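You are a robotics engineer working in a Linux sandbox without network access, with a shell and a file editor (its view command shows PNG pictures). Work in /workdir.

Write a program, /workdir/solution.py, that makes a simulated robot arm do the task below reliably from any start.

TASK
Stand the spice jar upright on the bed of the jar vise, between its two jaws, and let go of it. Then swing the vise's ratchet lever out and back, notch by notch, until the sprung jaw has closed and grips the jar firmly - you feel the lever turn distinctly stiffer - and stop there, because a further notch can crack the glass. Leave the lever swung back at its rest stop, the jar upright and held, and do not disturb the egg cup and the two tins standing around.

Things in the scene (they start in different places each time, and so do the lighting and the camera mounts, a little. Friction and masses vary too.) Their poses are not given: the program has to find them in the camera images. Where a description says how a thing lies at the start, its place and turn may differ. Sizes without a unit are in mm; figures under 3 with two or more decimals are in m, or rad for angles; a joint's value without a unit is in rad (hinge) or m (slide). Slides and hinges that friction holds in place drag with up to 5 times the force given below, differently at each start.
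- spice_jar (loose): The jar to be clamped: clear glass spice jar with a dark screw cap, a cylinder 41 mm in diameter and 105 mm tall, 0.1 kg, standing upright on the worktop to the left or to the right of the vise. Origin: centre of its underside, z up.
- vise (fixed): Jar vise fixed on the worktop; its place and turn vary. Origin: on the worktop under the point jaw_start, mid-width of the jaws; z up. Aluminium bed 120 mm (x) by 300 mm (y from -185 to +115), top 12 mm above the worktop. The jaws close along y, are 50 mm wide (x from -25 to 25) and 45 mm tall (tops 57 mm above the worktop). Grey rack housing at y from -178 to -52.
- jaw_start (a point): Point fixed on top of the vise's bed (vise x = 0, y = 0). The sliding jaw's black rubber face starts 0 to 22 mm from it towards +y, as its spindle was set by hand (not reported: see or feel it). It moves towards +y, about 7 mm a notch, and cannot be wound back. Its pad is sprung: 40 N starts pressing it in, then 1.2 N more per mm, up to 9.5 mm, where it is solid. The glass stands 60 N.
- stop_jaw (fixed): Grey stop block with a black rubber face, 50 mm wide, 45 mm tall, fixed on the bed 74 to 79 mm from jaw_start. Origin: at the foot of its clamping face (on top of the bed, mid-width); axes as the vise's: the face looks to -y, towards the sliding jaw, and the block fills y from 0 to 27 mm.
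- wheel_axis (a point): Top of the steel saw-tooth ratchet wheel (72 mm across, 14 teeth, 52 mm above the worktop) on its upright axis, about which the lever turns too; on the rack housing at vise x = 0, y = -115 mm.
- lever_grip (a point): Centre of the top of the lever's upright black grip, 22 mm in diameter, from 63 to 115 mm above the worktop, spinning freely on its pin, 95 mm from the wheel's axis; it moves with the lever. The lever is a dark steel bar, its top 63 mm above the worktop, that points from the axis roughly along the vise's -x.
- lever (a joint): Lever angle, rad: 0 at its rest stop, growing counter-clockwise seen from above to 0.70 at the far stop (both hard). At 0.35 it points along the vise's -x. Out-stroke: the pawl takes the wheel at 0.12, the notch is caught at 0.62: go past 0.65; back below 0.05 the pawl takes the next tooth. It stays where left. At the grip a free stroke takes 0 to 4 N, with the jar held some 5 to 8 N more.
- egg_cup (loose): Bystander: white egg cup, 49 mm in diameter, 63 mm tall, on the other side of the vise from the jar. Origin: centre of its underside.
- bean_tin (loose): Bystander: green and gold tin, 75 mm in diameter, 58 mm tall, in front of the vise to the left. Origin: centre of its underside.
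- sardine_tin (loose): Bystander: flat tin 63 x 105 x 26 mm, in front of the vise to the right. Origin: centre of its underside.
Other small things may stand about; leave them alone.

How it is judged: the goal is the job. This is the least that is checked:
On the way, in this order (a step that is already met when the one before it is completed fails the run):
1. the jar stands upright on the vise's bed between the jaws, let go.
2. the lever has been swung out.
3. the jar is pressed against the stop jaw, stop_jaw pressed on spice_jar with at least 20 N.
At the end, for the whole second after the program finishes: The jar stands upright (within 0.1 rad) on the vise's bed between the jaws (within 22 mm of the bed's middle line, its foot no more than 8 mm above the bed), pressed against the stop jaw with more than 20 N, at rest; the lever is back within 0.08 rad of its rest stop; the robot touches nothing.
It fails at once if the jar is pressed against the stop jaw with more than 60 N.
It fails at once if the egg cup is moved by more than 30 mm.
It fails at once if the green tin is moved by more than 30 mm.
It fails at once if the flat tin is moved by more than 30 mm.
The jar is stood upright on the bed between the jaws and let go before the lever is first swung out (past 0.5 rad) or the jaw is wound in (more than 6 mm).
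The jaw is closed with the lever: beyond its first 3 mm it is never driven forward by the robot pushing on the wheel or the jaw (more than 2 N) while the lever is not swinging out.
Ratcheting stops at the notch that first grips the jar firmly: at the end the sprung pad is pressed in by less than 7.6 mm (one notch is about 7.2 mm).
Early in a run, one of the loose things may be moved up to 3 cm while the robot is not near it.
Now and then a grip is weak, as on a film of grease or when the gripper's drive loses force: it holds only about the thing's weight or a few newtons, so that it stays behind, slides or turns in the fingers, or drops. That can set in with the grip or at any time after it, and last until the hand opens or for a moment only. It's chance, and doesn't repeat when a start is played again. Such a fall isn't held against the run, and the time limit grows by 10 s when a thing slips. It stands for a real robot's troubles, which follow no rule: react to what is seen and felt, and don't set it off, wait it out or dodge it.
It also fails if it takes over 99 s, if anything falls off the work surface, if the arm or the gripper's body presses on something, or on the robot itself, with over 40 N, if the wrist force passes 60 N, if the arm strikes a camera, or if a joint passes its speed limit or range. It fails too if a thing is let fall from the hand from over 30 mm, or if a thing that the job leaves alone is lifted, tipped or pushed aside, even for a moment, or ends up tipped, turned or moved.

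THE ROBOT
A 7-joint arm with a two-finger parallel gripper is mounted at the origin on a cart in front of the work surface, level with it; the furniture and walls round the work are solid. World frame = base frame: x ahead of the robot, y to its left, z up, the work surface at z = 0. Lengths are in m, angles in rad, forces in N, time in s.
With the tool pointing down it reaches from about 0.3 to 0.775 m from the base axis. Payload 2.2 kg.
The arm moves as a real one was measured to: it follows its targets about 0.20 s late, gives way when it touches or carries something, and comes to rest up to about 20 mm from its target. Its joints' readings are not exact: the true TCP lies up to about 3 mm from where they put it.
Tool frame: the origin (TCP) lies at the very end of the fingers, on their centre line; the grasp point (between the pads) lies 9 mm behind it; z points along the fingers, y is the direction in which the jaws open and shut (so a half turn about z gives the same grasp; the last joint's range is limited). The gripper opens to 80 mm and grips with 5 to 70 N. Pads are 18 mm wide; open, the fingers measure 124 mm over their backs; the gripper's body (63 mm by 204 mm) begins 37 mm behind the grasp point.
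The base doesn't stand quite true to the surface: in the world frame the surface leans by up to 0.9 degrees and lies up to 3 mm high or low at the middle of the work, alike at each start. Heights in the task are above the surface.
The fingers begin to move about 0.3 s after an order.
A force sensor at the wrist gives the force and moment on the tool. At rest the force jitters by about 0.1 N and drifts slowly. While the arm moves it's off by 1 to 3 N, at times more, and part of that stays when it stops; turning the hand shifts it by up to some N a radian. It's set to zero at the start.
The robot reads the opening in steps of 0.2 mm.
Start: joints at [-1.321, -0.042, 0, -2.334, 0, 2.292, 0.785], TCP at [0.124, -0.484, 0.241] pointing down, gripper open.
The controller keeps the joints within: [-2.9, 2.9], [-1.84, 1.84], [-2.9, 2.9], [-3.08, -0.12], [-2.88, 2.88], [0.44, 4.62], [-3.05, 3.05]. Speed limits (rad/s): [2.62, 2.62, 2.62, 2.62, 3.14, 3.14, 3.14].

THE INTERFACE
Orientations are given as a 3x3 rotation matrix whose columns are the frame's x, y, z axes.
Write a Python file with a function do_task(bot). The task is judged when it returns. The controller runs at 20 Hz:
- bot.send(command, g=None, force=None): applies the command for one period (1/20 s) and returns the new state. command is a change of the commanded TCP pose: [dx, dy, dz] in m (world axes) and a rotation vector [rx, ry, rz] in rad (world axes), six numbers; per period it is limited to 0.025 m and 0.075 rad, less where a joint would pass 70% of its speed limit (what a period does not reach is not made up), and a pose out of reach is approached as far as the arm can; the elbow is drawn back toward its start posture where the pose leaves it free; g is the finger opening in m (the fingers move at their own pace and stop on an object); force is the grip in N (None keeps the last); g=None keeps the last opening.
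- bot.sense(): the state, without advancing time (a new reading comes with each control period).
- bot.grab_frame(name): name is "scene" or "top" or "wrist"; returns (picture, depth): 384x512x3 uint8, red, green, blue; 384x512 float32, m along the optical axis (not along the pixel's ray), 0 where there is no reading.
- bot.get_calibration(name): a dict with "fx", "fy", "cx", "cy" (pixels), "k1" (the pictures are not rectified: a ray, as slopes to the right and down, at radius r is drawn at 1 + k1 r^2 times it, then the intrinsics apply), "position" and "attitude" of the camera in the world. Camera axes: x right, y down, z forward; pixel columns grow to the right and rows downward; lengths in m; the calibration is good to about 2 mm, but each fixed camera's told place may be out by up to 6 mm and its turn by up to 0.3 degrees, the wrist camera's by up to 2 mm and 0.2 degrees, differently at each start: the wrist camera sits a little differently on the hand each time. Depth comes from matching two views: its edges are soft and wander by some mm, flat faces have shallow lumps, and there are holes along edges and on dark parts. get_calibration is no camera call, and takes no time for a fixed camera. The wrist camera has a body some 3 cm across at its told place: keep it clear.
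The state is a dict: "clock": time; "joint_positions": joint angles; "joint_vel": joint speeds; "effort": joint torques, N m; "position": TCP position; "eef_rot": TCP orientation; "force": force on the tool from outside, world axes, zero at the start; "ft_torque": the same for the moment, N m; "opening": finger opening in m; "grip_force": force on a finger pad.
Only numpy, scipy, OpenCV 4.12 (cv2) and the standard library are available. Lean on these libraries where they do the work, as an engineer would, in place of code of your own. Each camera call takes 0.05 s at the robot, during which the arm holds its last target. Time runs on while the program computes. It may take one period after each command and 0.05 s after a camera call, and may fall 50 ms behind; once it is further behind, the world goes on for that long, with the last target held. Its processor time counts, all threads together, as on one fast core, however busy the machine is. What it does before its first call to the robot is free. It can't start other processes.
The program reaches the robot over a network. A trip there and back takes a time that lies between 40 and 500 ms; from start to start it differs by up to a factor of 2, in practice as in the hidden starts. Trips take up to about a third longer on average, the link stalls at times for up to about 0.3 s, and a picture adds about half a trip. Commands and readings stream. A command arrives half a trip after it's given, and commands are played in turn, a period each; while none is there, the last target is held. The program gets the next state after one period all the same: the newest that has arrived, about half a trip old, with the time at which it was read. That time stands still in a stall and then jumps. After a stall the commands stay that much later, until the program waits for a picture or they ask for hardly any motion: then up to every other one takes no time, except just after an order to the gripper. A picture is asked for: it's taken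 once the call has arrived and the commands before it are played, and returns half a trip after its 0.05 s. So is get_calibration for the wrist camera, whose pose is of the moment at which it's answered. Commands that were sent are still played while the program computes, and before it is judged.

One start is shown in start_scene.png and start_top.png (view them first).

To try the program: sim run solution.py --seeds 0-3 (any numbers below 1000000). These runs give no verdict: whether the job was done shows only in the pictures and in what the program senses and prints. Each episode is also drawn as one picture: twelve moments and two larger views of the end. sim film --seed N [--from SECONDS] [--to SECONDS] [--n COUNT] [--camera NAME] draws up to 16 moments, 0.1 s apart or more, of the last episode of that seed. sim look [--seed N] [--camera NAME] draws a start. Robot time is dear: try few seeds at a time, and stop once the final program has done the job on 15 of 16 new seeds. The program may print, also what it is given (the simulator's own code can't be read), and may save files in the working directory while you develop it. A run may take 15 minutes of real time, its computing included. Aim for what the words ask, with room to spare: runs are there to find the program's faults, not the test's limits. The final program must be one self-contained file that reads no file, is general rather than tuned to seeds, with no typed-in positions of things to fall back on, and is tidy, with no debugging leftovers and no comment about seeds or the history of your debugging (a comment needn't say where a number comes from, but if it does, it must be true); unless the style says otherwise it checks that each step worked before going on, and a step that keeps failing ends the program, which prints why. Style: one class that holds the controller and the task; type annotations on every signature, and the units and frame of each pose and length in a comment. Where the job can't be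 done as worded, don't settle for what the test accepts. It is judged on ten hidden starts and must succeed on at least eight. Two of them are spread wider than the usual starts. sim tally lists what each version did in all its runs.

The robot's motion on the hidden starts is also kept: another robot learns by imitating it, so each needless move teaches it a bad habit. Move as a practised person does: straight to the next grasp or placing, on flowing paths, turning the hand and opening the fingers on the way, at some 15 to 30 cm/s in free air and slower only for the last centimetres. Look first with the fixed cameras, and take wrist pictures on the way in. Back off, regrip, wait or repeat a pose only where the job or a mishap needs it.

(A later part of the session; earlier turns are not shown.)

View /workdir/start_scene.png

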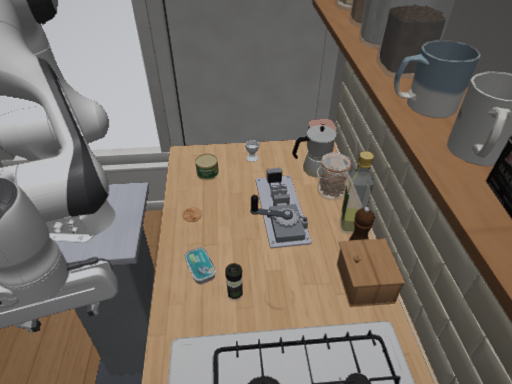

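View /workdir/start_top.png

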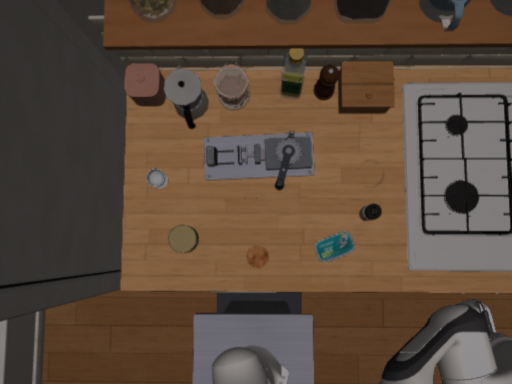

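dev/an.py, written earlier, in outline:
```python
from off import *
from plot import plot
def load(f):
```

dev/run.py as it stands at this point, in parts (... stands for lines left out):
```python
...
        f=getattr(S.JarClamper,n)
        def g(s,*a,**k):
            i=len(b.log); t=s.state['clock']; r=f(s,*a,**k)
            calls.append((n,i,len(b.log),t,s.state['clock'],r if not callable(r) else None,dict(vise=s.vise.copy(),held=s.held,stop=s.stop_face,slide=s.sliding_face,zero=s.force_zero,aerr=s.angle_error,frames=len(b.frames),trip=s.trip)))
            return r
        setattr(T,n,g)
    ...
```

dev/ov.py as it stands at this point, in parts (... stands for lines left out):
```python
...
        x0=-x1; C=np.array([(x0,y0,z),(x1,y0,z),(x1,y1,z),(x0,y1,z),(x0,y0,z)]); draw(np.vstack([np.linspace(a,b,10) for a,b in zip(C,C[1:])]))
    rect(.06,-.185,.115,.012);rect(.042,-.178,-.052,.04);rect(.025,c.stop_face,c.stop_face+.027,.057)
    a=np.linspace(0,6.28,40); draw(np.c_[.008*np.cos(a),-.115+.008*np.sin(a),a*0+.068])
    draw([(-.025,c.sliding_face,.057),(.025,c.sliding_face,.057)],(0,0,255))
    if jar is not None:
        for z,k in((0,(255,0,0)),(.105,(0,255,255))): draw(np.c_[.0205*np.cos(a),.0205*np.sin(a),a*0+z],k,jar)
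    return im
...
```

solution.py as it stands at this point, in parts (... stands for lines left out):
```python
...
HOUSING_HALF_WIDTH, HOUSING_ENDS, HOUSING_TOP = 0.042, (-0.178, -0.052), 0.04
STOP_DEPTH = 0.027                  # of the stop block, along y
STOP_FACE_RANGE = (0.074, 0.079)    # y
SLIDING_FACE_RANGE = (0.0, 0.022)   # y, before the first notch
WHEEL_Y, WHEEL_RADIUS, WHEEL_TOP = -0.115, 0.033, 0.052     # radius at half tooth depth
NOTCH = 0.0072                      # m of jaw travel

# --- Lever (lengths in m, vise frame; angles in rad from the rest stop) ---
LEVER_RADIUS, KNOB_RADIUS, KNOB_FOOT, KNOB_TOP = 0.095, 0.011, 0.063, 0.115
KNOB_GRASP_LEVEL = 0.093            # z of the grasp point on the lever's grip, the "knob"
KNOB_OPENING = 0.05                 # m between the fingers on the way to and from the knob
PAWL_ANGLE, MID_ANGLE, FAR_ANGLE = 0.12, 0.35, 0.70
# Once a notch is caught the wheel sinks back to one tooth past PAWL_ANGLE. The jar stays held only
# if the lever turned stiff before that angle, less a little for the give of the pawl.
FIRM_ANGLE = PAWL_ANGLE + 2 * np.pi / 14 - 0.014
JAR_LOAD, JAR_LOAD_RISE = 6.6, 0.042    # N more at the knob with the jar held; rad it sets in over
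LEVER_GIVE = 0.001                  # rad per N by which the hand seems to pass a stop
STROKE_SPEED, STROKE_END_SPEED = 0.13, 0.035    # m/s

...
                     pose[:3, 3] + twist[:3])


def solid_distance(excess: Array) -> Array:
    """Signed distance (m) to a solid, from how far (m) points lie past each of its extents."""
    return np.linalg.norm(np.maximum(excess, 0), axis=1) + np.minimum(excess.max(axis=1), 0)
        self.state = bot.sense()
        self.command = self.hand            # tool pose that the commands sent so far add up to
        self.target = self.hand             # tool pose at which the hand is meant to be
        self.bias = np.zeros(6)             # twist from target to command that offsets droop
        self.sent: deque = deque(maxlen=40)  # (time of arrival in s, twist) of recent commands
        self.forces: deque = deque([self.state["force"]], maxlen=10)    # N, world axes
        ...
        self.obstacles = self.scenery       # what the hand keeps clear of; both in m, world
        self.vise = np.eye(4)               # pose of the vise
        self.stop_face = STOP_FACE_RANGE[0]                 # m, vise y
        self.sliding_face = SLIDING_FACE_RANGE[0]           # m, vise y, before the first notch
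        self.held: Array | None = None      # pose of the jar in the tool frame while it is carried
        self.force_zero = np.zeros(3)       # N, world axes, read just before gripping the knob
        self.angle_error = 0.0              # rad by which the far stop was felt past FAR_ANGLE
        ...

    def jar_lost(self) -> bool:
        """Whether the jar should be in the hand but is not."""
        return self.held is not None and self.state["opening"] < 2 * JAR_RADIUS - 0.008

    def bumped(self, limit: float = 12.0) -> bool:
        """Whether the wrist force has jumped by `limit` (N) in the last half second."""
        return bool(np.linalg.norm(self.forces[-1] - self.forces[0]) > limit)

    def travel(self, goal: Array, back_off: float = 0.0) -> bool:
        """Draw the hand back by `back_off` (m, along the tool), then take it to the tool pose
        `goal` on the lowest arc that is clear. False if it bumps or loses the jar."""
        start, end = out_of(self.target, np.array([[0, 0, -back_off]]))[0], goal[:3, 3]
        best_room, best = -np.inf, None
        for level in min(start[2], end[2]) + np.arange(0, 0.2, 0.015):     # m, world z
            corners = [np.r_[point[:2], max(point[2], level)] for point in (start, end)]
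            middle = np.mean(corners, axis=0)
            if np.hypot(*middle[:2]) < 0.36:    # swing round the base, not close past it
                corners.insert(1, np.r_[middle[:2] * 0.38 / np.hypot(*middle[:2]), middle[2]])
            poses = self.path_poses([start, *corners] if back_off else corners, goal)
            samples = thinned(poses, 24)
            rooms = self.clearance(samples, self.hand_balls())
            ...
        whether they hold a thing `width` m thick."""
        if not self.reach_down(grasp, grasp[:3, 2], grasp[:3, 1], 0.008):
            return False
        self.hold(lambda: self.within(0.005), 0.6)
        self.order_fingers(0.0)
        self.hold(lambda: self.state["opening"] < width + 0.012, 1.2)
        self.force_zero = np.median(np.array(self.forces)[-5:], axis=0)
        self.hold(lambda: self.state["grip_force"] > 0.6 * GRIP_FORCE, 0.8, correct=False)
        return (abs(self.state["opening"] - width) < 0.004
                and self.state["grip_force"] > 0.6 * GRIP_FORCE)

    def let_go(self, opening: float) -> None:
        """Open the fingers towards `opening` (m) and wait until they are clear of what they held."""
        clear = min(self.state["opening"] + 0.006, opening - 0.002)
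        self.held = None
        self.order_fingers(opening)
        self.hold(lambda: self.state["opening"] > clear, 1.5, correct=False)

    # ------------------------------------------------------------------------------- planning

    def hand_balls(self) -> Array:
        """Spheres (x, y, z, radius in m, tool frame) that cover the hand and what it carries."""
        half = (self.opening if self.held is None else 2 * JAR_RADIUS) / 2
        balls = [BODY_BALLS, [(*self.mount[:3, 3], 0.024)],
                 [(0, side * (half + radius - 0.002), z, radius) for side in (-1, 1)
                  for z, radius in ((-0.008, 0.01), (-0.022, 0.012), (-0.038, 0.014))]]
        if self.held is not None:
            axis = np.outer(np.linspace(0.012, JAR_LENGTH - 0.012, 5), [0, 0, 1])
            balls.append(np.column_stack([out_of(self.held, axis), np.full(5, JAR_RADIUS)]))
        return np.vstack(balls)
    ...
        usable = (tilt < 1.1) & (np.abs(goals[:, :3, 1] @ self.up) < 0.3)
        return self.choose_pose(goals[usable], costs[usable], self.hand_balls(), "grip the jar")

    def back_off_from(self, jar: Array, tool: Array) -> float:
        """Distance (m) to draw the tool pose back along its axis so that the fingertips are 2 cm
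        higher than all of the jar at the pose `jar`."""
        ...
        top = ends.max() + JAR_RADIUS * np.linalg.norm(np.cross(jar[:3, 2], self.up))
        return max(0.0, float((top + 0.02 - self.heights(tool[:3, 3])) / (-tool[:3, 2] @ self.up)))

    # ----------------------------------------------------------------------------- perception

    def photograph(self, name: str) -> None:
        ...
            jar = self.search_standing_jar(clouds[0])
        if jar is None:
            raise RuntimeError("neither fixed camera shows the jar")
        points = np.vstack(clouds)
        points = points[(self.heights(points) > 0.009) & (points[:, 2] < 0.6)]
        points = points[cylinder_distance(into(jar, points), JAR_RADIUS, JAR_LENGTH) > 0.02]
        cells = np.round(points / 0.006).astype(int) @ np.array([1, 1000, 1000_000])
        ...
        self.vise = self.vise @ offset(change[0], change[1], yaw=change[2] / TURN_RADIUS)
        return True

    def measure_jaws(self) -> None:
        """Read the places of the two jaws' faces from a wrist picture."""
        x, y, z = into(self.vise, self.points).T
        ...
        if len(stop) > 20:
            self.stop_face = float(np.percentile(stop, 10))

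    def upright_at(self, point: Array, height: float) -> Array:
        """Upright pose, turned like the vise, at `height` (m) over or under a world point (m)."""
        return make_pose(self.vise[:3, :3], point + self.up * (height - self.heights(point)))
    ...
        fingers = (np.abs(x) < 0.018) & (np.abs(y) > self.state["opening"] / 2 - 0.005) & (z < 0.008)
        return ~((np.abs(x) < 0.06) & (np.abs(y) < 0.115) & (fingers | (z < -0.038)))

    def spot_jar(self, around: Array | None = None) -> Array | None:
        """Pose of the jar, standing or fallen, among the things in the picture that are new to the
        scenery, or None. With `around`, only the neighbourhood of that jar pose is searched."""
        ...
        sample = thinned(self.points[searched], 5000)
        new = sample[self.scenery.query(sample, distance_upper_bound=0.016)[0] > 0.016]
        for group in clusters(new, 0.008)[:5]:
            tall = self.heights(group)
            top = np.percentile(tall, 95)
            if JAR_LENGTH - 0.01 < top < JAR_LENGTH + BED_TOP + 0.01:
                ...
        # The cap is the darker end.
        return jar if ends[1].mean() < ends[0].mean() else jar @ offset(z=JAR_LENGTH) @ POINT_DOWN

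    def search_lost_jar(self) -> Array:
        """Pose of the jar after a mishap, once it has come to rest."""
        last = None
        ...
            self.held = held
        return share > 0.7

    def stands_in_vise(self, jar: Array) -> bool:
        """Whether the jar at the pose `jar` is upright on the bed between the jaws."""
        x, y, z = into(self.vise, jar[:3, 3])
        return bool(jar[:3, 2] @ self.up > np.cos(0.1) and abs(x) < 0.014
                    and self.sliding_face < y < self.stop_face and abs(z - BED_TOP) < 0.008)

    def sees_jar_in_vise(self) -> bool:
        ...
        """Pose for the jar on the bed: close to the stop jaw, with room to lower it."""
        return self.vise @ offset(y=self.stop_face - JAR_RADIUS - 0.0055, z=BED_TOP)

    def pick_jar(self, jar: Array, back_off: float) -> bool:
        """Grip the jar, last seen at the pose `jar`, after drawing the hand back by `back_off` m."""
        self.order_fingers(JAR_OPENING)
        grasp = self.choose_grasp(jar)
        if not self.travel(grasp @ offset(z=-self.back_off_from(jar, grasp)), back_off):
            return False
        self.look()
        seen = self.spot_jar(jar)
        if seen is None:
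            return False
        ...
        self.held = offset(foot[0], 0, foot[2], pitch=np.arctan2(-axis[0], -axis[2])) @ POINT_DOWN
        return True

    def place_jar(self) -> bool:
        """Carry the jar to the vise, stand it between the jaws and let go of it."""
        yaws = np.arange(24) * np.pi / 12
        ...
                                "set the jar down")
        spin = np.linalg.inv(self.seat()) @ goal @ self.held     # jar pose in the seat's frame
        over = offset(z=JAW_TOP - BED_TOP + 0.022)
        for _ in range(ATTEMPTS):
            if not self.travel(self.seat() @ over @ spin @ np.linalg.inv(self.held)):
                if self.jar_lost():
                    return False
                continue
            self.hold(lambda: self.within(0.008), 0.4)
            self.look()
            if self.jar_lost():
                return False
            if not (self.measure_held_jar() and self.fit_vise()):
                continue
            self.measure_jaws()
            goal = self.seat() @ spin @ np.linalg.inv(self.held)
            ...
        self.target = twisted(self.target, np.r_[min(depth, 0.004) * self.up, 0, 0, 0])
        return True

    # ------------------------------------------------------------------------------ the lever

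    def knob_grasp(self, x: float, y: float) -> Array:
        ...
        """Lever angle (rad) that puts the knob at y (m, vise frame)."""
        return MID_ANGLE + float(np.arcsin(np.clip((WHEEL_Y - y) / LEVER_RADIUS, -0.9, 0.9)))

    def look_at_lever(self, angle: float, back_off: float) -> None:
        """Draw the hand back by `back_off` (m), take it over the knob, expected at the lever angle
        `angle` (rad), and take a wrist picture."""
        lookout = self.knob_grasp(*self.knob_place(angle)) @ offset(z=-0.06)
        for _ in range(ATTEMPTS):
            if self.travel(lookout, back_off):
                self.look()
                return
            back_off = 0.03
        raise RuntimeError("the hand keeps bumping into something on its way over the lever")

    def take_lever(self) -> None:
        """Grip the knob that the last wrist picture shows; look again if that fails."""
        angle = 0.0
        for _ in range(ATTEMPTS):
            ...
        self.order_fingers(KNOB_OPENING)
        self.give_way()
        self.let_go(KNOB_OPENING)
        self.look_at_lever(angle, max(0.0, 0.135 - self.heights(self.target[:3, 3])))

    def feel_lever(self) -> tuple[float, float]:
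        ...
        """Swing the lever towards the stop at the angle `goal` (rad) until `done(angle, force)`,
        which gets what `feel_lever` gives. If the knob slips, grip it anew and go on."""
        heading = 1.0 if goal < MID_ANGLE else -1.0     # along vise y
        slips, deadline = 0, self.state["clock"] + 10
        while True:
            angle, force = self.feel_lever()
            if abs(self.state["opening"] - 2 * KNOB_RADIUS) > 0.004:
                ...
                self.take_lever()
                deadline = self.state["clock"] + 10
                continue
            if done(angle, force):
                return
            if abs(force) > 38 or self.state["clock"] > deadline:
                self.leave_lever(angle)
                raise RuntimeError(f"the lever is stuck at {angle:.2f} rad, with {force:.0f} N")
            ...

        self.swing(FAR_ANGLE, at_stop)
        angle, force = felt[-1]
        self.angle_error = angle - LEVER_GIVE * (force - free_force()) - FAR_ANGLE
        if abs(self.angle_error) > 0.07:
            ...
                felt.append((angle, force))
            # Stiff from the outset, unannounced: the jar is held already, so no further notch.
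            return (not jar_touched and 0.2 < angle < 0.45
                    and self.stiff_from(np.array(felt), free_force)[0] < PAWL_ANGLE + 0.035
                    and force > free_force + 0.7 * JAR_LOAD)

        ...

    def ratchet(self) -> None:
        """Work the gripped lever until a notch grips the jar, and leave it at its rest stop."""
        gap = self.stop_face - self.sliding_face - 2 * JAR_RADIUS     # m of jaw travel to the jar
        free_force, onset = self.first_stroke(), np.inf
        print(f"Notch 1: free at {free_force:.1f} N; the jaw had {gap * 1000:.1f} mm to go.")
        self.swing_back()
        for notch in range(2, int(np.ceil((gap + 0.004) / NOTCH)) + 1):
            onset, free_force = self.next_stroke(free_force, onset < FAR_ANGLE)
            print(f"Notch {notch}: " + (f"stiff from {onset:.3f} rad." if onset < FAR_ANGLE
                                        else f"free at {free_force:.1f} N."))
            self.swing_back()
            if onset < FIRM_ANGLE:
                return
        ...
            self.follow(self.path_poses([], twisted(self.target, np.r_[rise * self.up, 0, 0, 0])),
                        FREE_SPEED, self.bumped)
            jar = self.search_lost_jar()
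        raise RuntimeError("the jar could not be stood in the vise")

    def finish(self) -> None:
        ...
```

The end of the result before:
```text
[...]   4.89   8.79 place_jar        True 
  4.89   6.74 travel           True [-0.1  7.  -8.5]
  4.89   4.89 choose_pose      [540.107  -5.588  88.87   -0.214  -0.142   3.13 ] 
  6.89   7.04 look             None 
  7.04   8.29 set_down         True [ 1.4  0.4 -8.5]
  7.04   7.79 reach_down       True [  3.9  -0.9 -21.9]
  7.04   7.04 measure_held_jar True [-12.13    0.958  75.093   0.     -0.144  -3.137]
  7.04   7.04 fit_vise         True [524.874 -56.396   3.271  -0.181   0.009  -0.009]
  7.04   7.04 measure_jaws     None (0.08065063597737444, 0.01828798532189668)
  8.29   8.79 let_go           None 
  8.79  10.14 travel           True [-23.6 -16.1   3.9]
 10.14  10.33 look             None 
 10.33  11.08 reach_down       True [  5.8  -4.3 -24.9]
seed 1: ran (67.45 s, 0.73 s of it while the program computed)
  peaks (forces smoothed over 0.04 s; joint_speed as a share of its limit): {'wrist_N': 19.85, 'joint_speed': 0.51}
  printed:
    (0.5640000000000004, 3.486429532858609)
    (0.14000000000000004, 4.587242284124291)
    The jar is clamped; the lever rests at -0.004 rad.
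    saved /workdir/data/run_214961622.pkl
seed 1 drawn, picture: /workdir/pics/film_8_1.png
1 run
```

```bash
cd /workdir; cat > dev/t2.py <<'E'
from an import *
o,g=load('data/run_214961622.pkl'); lv=lever(o,g)
o2,g2=load('data/run_214773733.pkl'); l2=lever(o2,g2)
ims=[plot(lv[:8],title='free',H=400),plot(lv[8:14]+[(a,f,7,1) for a,f,_,_ in l2[8:10]],H=600,xl=(0.45,0.72),yl=(-5,14),title='notch 5 slow (magenta), probe, notch 6 (black); first run grey'),plot(lv[10:],H=600,xl=(0.05,0.25),yl=(-5,14),title='probe(cyan), notch6 (black), held: .015 grey .05 blue .1 green')]
cv2.imwrite('data/p.png',np.vstack(ims))
for a,f,k,_ in lv[:8]: print((np.diff(a)*95/0.05).round(0))
E
python3 dev/t2.py
```

View /workdir/data/p.png

```text
[  0.  -0.   0.   1.   3.  12.  35.  65.  95. 114. 105. 154. 131. 103. 110.  93.  86.  57.  45.  37.  32.  29.  -2.   1.]
[   2.    1.    1.    0.   -0.   -2.   -2.   -3.   -3.   -5.   -5.  -17.  -40.  -66.  -88.  -86. -133.  -99. -134. -106.  -79.  -93.  -64.  -53.  -44.  -32.  -36.  -43.  -36.  -37.]
[ -7.  -1.  -0.   0.   0.   1.   3.   4.   4.  18.  42.  57. 114. 113. 125. 130. 129. 102. 110.  95.  91.  63.  51.  43.  37.]
[  -1.    1.    1.    0.   -0.   -1.   -2.   -4.   -4.   -4.  -10.  -31.  -46.  -93.  -83. -131. -119.  -97. -126.  -96.  -69.  -79.  -55.  -45.  -39.  -36.  -30.  -43.  -37.  -38.]
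[  4.  -1.  -1.   0.   0.   2.   3.   4.   5.  14.  38.  54. 110. 112. 123. 129. 129. 122.  91. 109.  76.  61.  50.  35.  43.]
[   3.    0.    1.    0.   -0.   -1.   -2.   -4.   -4.   -4.  -10.  -39.  -62.  -85. -103. -114. -118. -114.  -88.  -95.  -93.  -65.  -53.  -44.  -38.  -36.  -37.  -31.  -44.  -38.]
[  4.  -1.  -1.  -0.   0.   1.   3.   3.   4.  10.  40.  66.  95. 111. 123. 129. 129. 103. 131.  96.  68.  78.  53.  37.  38.]
[  -2.    1.    1.    1.   -0.   -1.   -2.   -4.   -4.   -5.  -12.  -26.  -67.  -83. -102.  -94. -138. -116. -107.  -95.  -81.  -67.  -55.  -46.  -33.  -37.  -43.  -37.  -37.  -38.]
```

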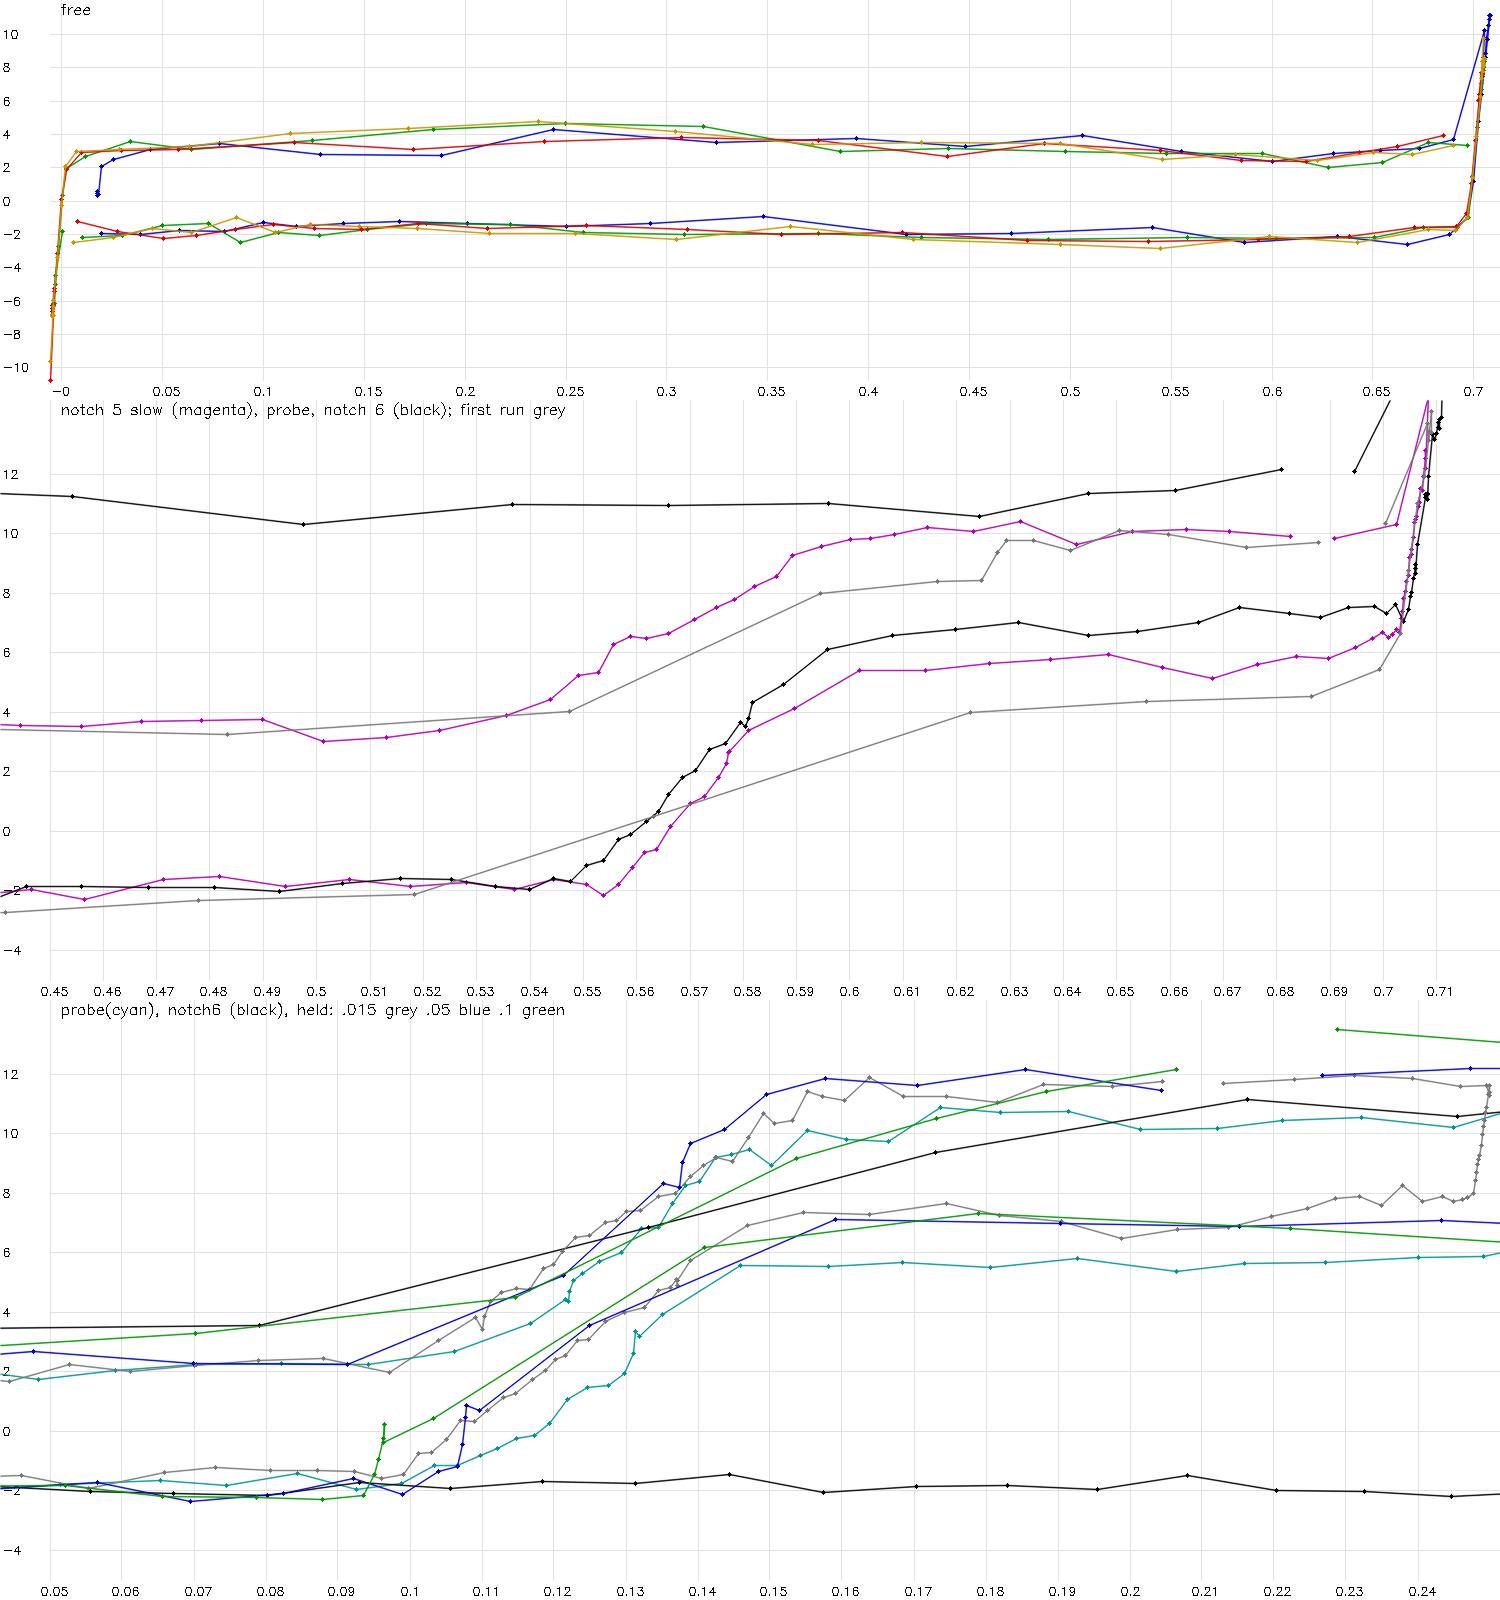

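```bash
cd /workdir; python3 - <<'E'
s=open('solution.py').read()
def rep(x,y):
    global s
    assert s.count(x)==1,(s.count(x),x)
    s=s.replace(x,y)
def between(a,b,new):
    global s
    i=s.index(a); j=s.index(b,i); s=s[:i]+new+s[j:]
between("# Once a notch is caught","LEVER_GIVE",'''# Once a notch is caught the wheel sinks back to one tooth past PAWL_ANGLE, 0.57. The jar stays
# firmly held only if the lever turned stiff before that; later, the pad has merely met it.
FIRM_ANGLE = 0.56
JAR_LOAD, JAR_LOAD_RISE = 6.6, 0.057    # N more at the knob with the jar held; rad it sets in over
''')
rep("SLIDING_FACE_RANGE = (0.0, 0.022)   # y, before the first notch\n","")
rep("NOTCH = 0.0072                      # m of jaw travel\n","MOST_NOTCHES = 7                    # one more than the widest gap takes\n")
rep("        self.sliding_face = SLIDING_FACE_RANGE[0]           # m, vise y, before the first notch\n","")
between("    def measure_jaws","    def upright_at",'''    def measure_stop_face(self) -> None:
        """Read the place of the stop jaw's face from a wrist picture, if it shows the jaw."""
        x, y, z = into(self.vise, self.points).T
        face = y[(np.abs(x) < JAW_HALF_WIDTH - 0.003) & (z > 0.025) & (z < JAW_TOP + 0.002)
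                 & (y > STOP_FACE_RANGE[0] - 0.004) & (y < STOP_FACE_RANGE[1] + 0.006)]
        if len(face) > 20:
            self.stop_face = min(float(np.percentile(face, 10)), STOP_FACE_RANGE[1])

''')
rep("self.sliding_face < y < self.stop_face","JAR_RADIUS - 0.005 < y < self.stop_face")
rep("self.state[\"opening\"] < 2 * JAR_RADIUS - 0.008","self.state[\"opening\"] < 2 * JAR_RADIUS - 0.012")
between("    def travel(","        best_room, best = -np.inf",'''    def travel(self, goal: Array, lift_off: Array) -> bool:
        """Take the hand to the tool pose `goal` on the lowest arc that is clear, setting out with
        the shift `lift_off` (m, world axes). False if it bumps into something or loses the jar."""
        start, end = self.target[:3, 3] + lift_off, goal[:3, 3]
''')
rep("[start, *corners] if back_off else corners","[start, *corners] if np.hypot(*lift_off[:2]) > 0.005 else corners")
between("        self.hold(lambda: self.within(0.005), 0.6)","    def let_go",'''        self.hold(lambda: self.within(0.005), 0.6)
        for _ in range(2):
            self.order_fingers(0.0)
            self.hold(lambda: self.state["opening"] < width + 0.012, 1.5)
            self.force_zero = np.median(np.array(self.forces)[-5:], axis=0)
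            firm = self.hold(lambda: self.state["grip_force"] > GRIP_FORCE / 2, 0.8, correct=False)
            if abs(self.state["opening"] - width) > 0.004:
                return False
            if firm:
                return True
            print("The fingers closed weakly; gripping again.")
            self.let_go(width + 0.02)
        return False

''')
rep("clear = min(self.state[\"opening\"] + 0.006, opening - 0.002)","clear = min(self.state[\"opening\"] + 0.006, opening - 0.002)     # m")
between("    def back_off_from","    # ----------------------------------------------------------------------------- perception",'''    def draw_back(self, tool: Array, jar: Array, room: float) -> Array:
        """Shift (m, world axes) back along the tool pose's own axis that leaves the fingertips
        `room` (m) higher than all of the jar at the pose `jar`."""
        ends = self.heights(out_of(jar, np.array([[0, 0, 0], [0, 0, JAR_LENGTH]])))
        top = ends.max() + JAR_RADIUS * np.linalg.norm(np.cross(jar[:3, 2], self.up))
        rise = max(0.0, top + room - self.heights(tool[:3, 3]))
        return tool[:3, 2] * rise / (tool[:3, 2] @ self.up)

''')
rep('''def solid_distance(''','''def shifted(pose: Array, shift: Array) -> Array:
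    """The pose moved by a shift (m, world axes)."""
    return make_pose(pose[:3, :3], pose[:3, 3] + shift)


def solid_distance(''')
rep('''        points = np.vstack(clouds)
''','''        # The black knob gives few depth readings, so it is added from the drawing.
        knob = [(*self.knob_place(0.0), z) for z in np.linspace(KNOB_FOOT, KNOB_TOP, 9)]
        points = np.vstack([*clouds, out_of(self.vise, np.array(knob))])
''')
between("    def spot_jar(","            tall = self.heights(group)",'''    def new_things(self, around: Array | None = None) -> list[Array]:
        """Groups of the picture's points (m, world) that are not part of the scenery, the largest
        first. With `around`, only those near a jar at that pose."""
        heights = self.heights(self.points)
        searched = (heights > 0.012) & (heights < 0.135) & self.off_hand()
        if around is not None:
            searched &= cylinder_distance(into(around, self.points), JAR_RADIUS, JAR_LENGTH) < 0.06
        sample = thinned(self.points[searched], 6000)
        distances = self.scenery.query(sample, distance_upper_bound=0.016)[0]
        return clusters(sample[distances > 0.016], 0.008)

    def spot_jar(self, around: Array | None = None) -> Array | None:
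        """Pose of the jar, standing or fallen, among the `new_things` in a wrist picture, or None."""
        for group in self.new_things(around)[:5]:
''')
between("    def search_lost_jar","    def stands_in_vise",'''    def watch_jar(self) -> Array | None:
        """Pose of the jar once the wrist camera shows it at rest; None if it is out of sight."""
        last, misses = None, 0
        for _ in range(25):
            self.look()
            jar = self.spot_jar()
            if jar is None:
                misses += 1
                if misses == 3:
                    break
            elif last is not None and np.linalg.norm(jar[:3, 3] - last[:3, 3]) < 0.0025:
                return jar
            last = jar
            self.hold(lambda: False, 0.15)
        return last

    def renew_obstacles(self, jar: Array) -> None:
        """Round the jar at the pose `jar`, go by the last wrist picture for what is in the way: it
        is more exact than the fixed cameras."""
        fresh = self.points[self.off_hand() & (self.heights(self.points) > 0.007)]
        away = cylinder_distance(into(jar, fresh), JAR_RADIUS, JAR_LENGTH)
        known = self.scenery.data
        kept = ((cylinder_distance(into(jar, known), JAR_RADIUS, JAR_LENGTH) > 0.05)
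                | (self.heights(known) > 0.08))
        self.obstacles = cKDTree(np.vstack([fresh[(away > 0.007) & (away < 0.06)], known[kept]]))

    def measure_held_jar(self) -> bool:
        """Update from a wrist picture where the jar sits in the hand; tell whether it is there."""
        local = into(self.pictured_hand, self.points)
        on_jar = local[(np.abs(local[:, 1]) < JAR_RADIUS - 0.004) & (local[:, 2] > -0.036)
                       & (np.linalg.norm(local, axis=1) < JAR_LENGTH)
                       & (self.heights(self.points) > JAW_TOP + 0.012)]
        if len(on_jar) < 200:
            return False
        best_share = 0.5
        for swing in (0.0, 0.4, -0.4, 0.8, -0.8):   # rad that it may have turned between the pads
            guess = offset(z=-PAD_DEPTH, pitch=swing) @ offset(z=PAD_DEPTH) @ self.held
            held, share = fit_cylinder(on_jar, guess, JAR_RADIUS, JAR_LENGTH, True)
            if share > best_share:
                best_share, best = share, held
            if share > 0.85:
                break
        if best_share > 0.5:
            self.held = best
        return True

''')
between("    def pick_jar","        self.look()\n        seen",'''    def pick_jar(self, jar: Array) -> bool:
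        """Grip the jar, which was last seen at the pose `jar`; tell whether it is in the hand."""
        self.order_fingers(JAR_OPENING)
        grasp = self.choose_grasp(jar)
        if not self.travel(shifted(grasp, self.draw_back(grasp, jar, 0.02)), np.zeros(3)):
            return False
''')
between("    def place_jar","    # ------------------------------------------------------------------------------ the lever",'''    def choose_stance(self) -> Array:
        """Jar pose in the seat's frame: the turn about its axis that suits the hand holding it."""
        spins = np.array([offset(yaw=yaw) for yaw in np.arange(24) * np.pi / 12])
        goals = self.seat() @ spins @ np.linalg.inv(self.held)
        goal = self.choose_pose(goals, self.turn_costs(goals), self.hand_balls(False),
                                "set the jar down")
        return np.linalg.inv(self.seat()) @ goal @ self.held

    def place_jar(self) -> bool:
        """Carry the jar to the vise, stand it between the jaws and let go. False if it is lost."""
        lift_off = 0.05 * self.up
        for _ in range(ATTEMPTS):
            stance = self.choose_stance()
            hover = self.seat() @ offset(z=JAW_TOP - BED_TOP + 0.022) @ stance
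            arrived = self.travel(hover @ np.linalg.inv(self.held), lift_off)
            if arrived:
                self.hold(lambda: self.within(0.008), 0.4)
                self.look()
            planned = self.held
            if self.jar_lost() or (arrived and not self.measure_held_jar()):
                return False
            turned = np.linalg.norm(twist_between(planned, self.held)[3:]) > 0.12
            if arrived and not turned and self.fit_vise():
                self.measure_stop_face()
                if self.set_down(self.seat() @ stance @ np.linalg.inv(self.held)):
                    self.let_go(JAR_OPENING)
                    return True
                if self.jar_lost():
                    return False
            print("The jar could not be lowered between the jaws yet; lining it up again.")
            lift_off = 0.02 * self.up
        raise RuntimeError("the jar cannot be lowered between the jaws")

    def set_down(self, goal: Array) -> bool:
        """Lower the jar until it is felt on the bed, as it should be at the tool pose `goal`."""
        def above() -> float:
            return float((self.state["position"] - goal[:3, 3]) @ self.up)     # m

        creep = 0.025       # m/s
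        if self.reach_down(shifted(goal, 0.004 * self.up), -self.up, self.vise[:3, 1], 0.003, creep):
            carrying = np.median(np.array(self.forces) @ self.up)      # N
            for depth in np.arange(-0.003, 0.015, creep * PERIOD):     # m below the goal
                self.step(shifted(goal, -depth * self.up))
                push = self.state["force"] @ self.up - carrying
                if self.jar_lost() or above() < -0.002 or push > (2 if above() < 0.004 else 7):
                    break
            # Take back the part of the way down that the arm has not made yet.
            self.target = shifted(self.target, 0.004 * self.up)
        # A jar that has slid in the fingers meets the bed early; the jaws' tops are higher still.
        return not self.jar_lost() and above() < 0.022

    def search_lost_jar(self) -> Array:
        """After a mishap, open the hand, raise it and return the pose of the jar."""
        self.order_fingers(JAR_OPENING)
        self.held = None
        rise = max(0.0, 0.19 - self.heights(self.target[:3, 3]))
        self.follow(self.path_poses([], shifted(self.target, rise * self.up)), FREE_SPEED,
                    self.bumped)
        self.obstacles = self.scenery
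        visited = np.empty((0, 3))      # m, world: things that turned out not to be the jar
        for _ in range(ATTEMPTS + 1):
            jar = self.watch_jar()
            if jar is not None:
                self.renew_obstacles(jar)
                return jar
            places = []
            for name in ("top", "scene"):
                self.photograph(name)
                places += [group.mean(axis=0) for group in self.new_things() if len(group) > 40]
            places = [place for place in places if np.hypot(*place[:2]) < 0.85
                      and np.all(np.linalg.norm(visited - place, axis=1) > 0.04)]
            if places:
                visited = np.vstack([visited, places[0]])
            self.travel(self.lookout(places[0]) if places else self.home, np.zeros(3))
        raise RuntimeError("the jar got away and no camera shows it")

    def lookout(self, place: Array) -> Array:
        """Tool pose from which the wrist camera has a good view of a world point (m)."""
        inward = self.vise[:3, 3] - place
        inward /= max(np.linalg.norm(inward), 0.1)
        shifts = np.repeat([0.0, 0.05, 0.1, 0.15], 12)      # m towards the vise
        goals = np.array([self.upright_at(place + shift * inward, 0.19)
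                          @ offset(yaw=index * np.pi / 6) @ POINT_DOWN
                          for index, shift in enumerate(shifts)])
        return self.choose_pose(goals, self.turn_costs(goals) + 10 * shifts, self.hand_balls(),
                                "look for the jar")

''')
rep('''    def hand_balls(self) -> Array:
        """Spheres (x, y, z, radius in m, tool frame) that cover the hand and what it carries."""''','''    def hand_balls(self, with_jar: bool = True) -> Array:
        """Spheres (x, y, z, radius in m, tool frame) that cover the hand and the jar it carries."""''')
rep("        if self.held is not None:\n            axis","        if with_jar and self.held is not None:\n            axis")
rep("        self.bias = np.zeros(6) ","        self.home = self.hand               # tool pose clear of the fixed cameras' views\n        self.bias = np.zeros(6) ")
between("    def look_at_lever","    def take_lever",'''    def look_at_lever(self, angle: float, lift_off: Array) -> None:
        """Take the hand over the knob, expected at the lever angle `angle` (rad), setting out with
        the shift `lift_off` (m, world axes), and take a wrist picture."""
        lookout = self.knob_grasp(*self.knob_place(angle)) @ offset(z=-0.06)
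        for _ in range(ATTEMPTS):
            if self.travel(lookout, lift_off):
                self.look()
                return
            lift_off = 0.03 * self.up
        raise RuntimeError("the hand keeps bumping into something on its way over the lever")

''')
rep("self.look_at_lever(angle, max(0.0, 0.135 - self.heights(self.target[:3, 3])))","self.look_at_lever(angle, max(0.0, 0.14 - self.heights(self.target[:3, 3])) * self.up)")
rep("        slips, deadline = 0, self.state[\"clock\"] + 10\n","        slips, deadline, judged = 0, self.state[\"clock\"] + 10, -1.0    # times in s\n")
rep("            if done(angle, force):\n                return\n","            if self.state[\"clock\"] > judged and done(angle, force):\n                return\n            judged = self.state[\"clock\"]\n")
rep("PAWL_ANGLE + 0.035","PAWL_ANGLE + 0.07")
between("        gap = self.stop_face - self.sliding_face","        self.swing_back()\n        for notch",'''        free_force, onset = self.first_stroke(), np.inf
        print(f"Notch 1: free at {free_force:.1f} N.")
''')
rep("range(2, int(np.ceil((gap + 0.004) / NOTCH)) + 1)","range(2, MOST_NOTCHES + 1)")
between("        for _ in range(ATTEMPTS):\n            if self.stands_in_vise(jar) or","        raise RuntimeError(\"the jar could not be stood",'''        for _ in range(ATTEMPTS):
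            in_place = self.stands_in_vise(jar)
            if in_place or (self.pick_jar(jar) and self.place_jar()):
                self.look_at_lever(0.0, self.draw_back(self.target, self.seat(), 0.03))
                self.fit_vise()
                if in_place or self.sees_jar_in_vise():
                    return
            print(f"At {self.state['clock']:.1f} s the jar is not where it should be; looking for it.")
            jar = self.search_lost_jar()
''')
open('solution.py','w').write(s)
r=open('dev/run.py').read().replace("slide=s.sliding_face,","slide=0,").replace("measure_jaws","measure_stop_face watch_jar"); open('dev/run.py','w').write(r)
r=open('dev/an.py').read().replace("measure_jaws","measure_stop_face"); open('dev/an.py','w').write(r)
r=open('dev/ov.py').read().replace("    draw([(-.025,c.sliding_face,.057),(.025,c.sliding_face,.057)],(0,0,255))\n",""); open('dev/ov.py','w').write(r)
E
sim run dev/run.py --seeds 2-7
```

```text
seed 2: ran (29.82 s, 0.33 s of it while the program computed)
  peaks (forces smoothed over 0.04 s; joint_speed as a share of its limit): {'wrist_N': 20.57, 'joint_speed': 0.24}
  printed:
    Notch 1: free at 3.6 N.
    Notch 2: free at 3.8 N.
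    Notch 3: stiff from 0.686 rad.
    Notch 4: stiff from 0.246 rad.
    The jar is clamped; the lever rests at 0.006 rad.
    saved /workdir/data/run_215152783.pkl
seed 3: ran (31.81 s, 0.41 s of it while the program computed)
  peaks (forces smoothed over 0.04 s; joint_speed as a share of its limit): {'wrist_N': 15.91, 'joint_speed': 0.4}
  printed:
    Notch 1: free at 3.7 N.
    Notch 2: free at 3.5 N.
    Notch 3: free at 3.5 N.
    Notch 4: free at 3.8 N.
    Notch 5: stiff from 0.486 rad.
    The jar is clamped; the lever rests at -0.002 rad.
    saved /workdir/data/run_215151965.pkl
seed 4: ran (29.32 s, 0.35 s of it while the program computed)
  peaks (forces smoothed over 0.04 s; joint_speed as a share of its limit): {'wrist_N': 17.07, 'joint_speed': 0.26}
  printed:
    Notch 1: free at 3.3 N.
    Notch 2: free at 3.2 N.
    Notch 3: free at 3.7 N.
    Notch 4: stiff from 0.292 rad.
    The jar is clamped; the lever rests at 0.004 rad.
    saved /workdir/data/run_215146210.pkl
seed 5: ran (25.47 s, 0.36 s of it while the program computed)
  peaks (forces smoothed over 0.04 s; joint_speed as a share of its limit): {'wrist_N': 14.66, 'joint_speed': 0.34}
  printed:
    Notch 1: free at 2.6 N.
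    Notch 2: free at 2.5 N.
    Notch 3: stiff from 0.504 rad.
    The jar is clamped; the lever rests at -0.016 rad.
    saved /workdir/data/run_215144330.pkl
seed 6: ran (31.59 s, 0.28 s of it while the program computed)
  peaks (forces smoothed over 0.04 s; joint_speed as a share of its limit): {'wrist_N': 17.12, 'joint_speed': 0.19}
  printed:
    Notch 1: free at 3.1 N.
    Notch 2: free at 2.9 N.
    Notch 3: free at 3.0 N.
    Notch 4: free at 3.2 N.
    Notch 5: stiff from 0.522 rad.
    The jar is clamped; the lever rests at -0.006 rad.
    saved /workdir/data/run_215200091.pkl
seed 7: ran (31.44 s, 0.28 s of it while the program computed)
  peaks (forces smoothed over 0.04 s; joint_speed as a share of its limit): {'wrist_N': 18.16, 'joint_speed': 0.42}
  printed:
    Notch 1: free at 2.5 N.
    Notch 2: free at 2.7 N.
    Notch 3: free at 2.7 N.
    Notch 4: stiff from 0.554 rad.
    The jar is clamped; the lever rests at -0.003 rad.
    saved /workdir/data/run_215200089.pkl
seed 2 drawn, picture: /workdir/pics/film_14_2.png
seed 3 drawn, picture: /workdir/pics/film_14_3.png
seed 4 drawn, picture: /workdir/pics/film_14_4.png
seed 5 drawn, picture: /workdir/pics/film_14_5.png
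seed 6 drawn, picture: /workdir/pics/film_14_6.png
seed 7 drawn, picture: /workdir/pics/film_14_7.png
6 run
```

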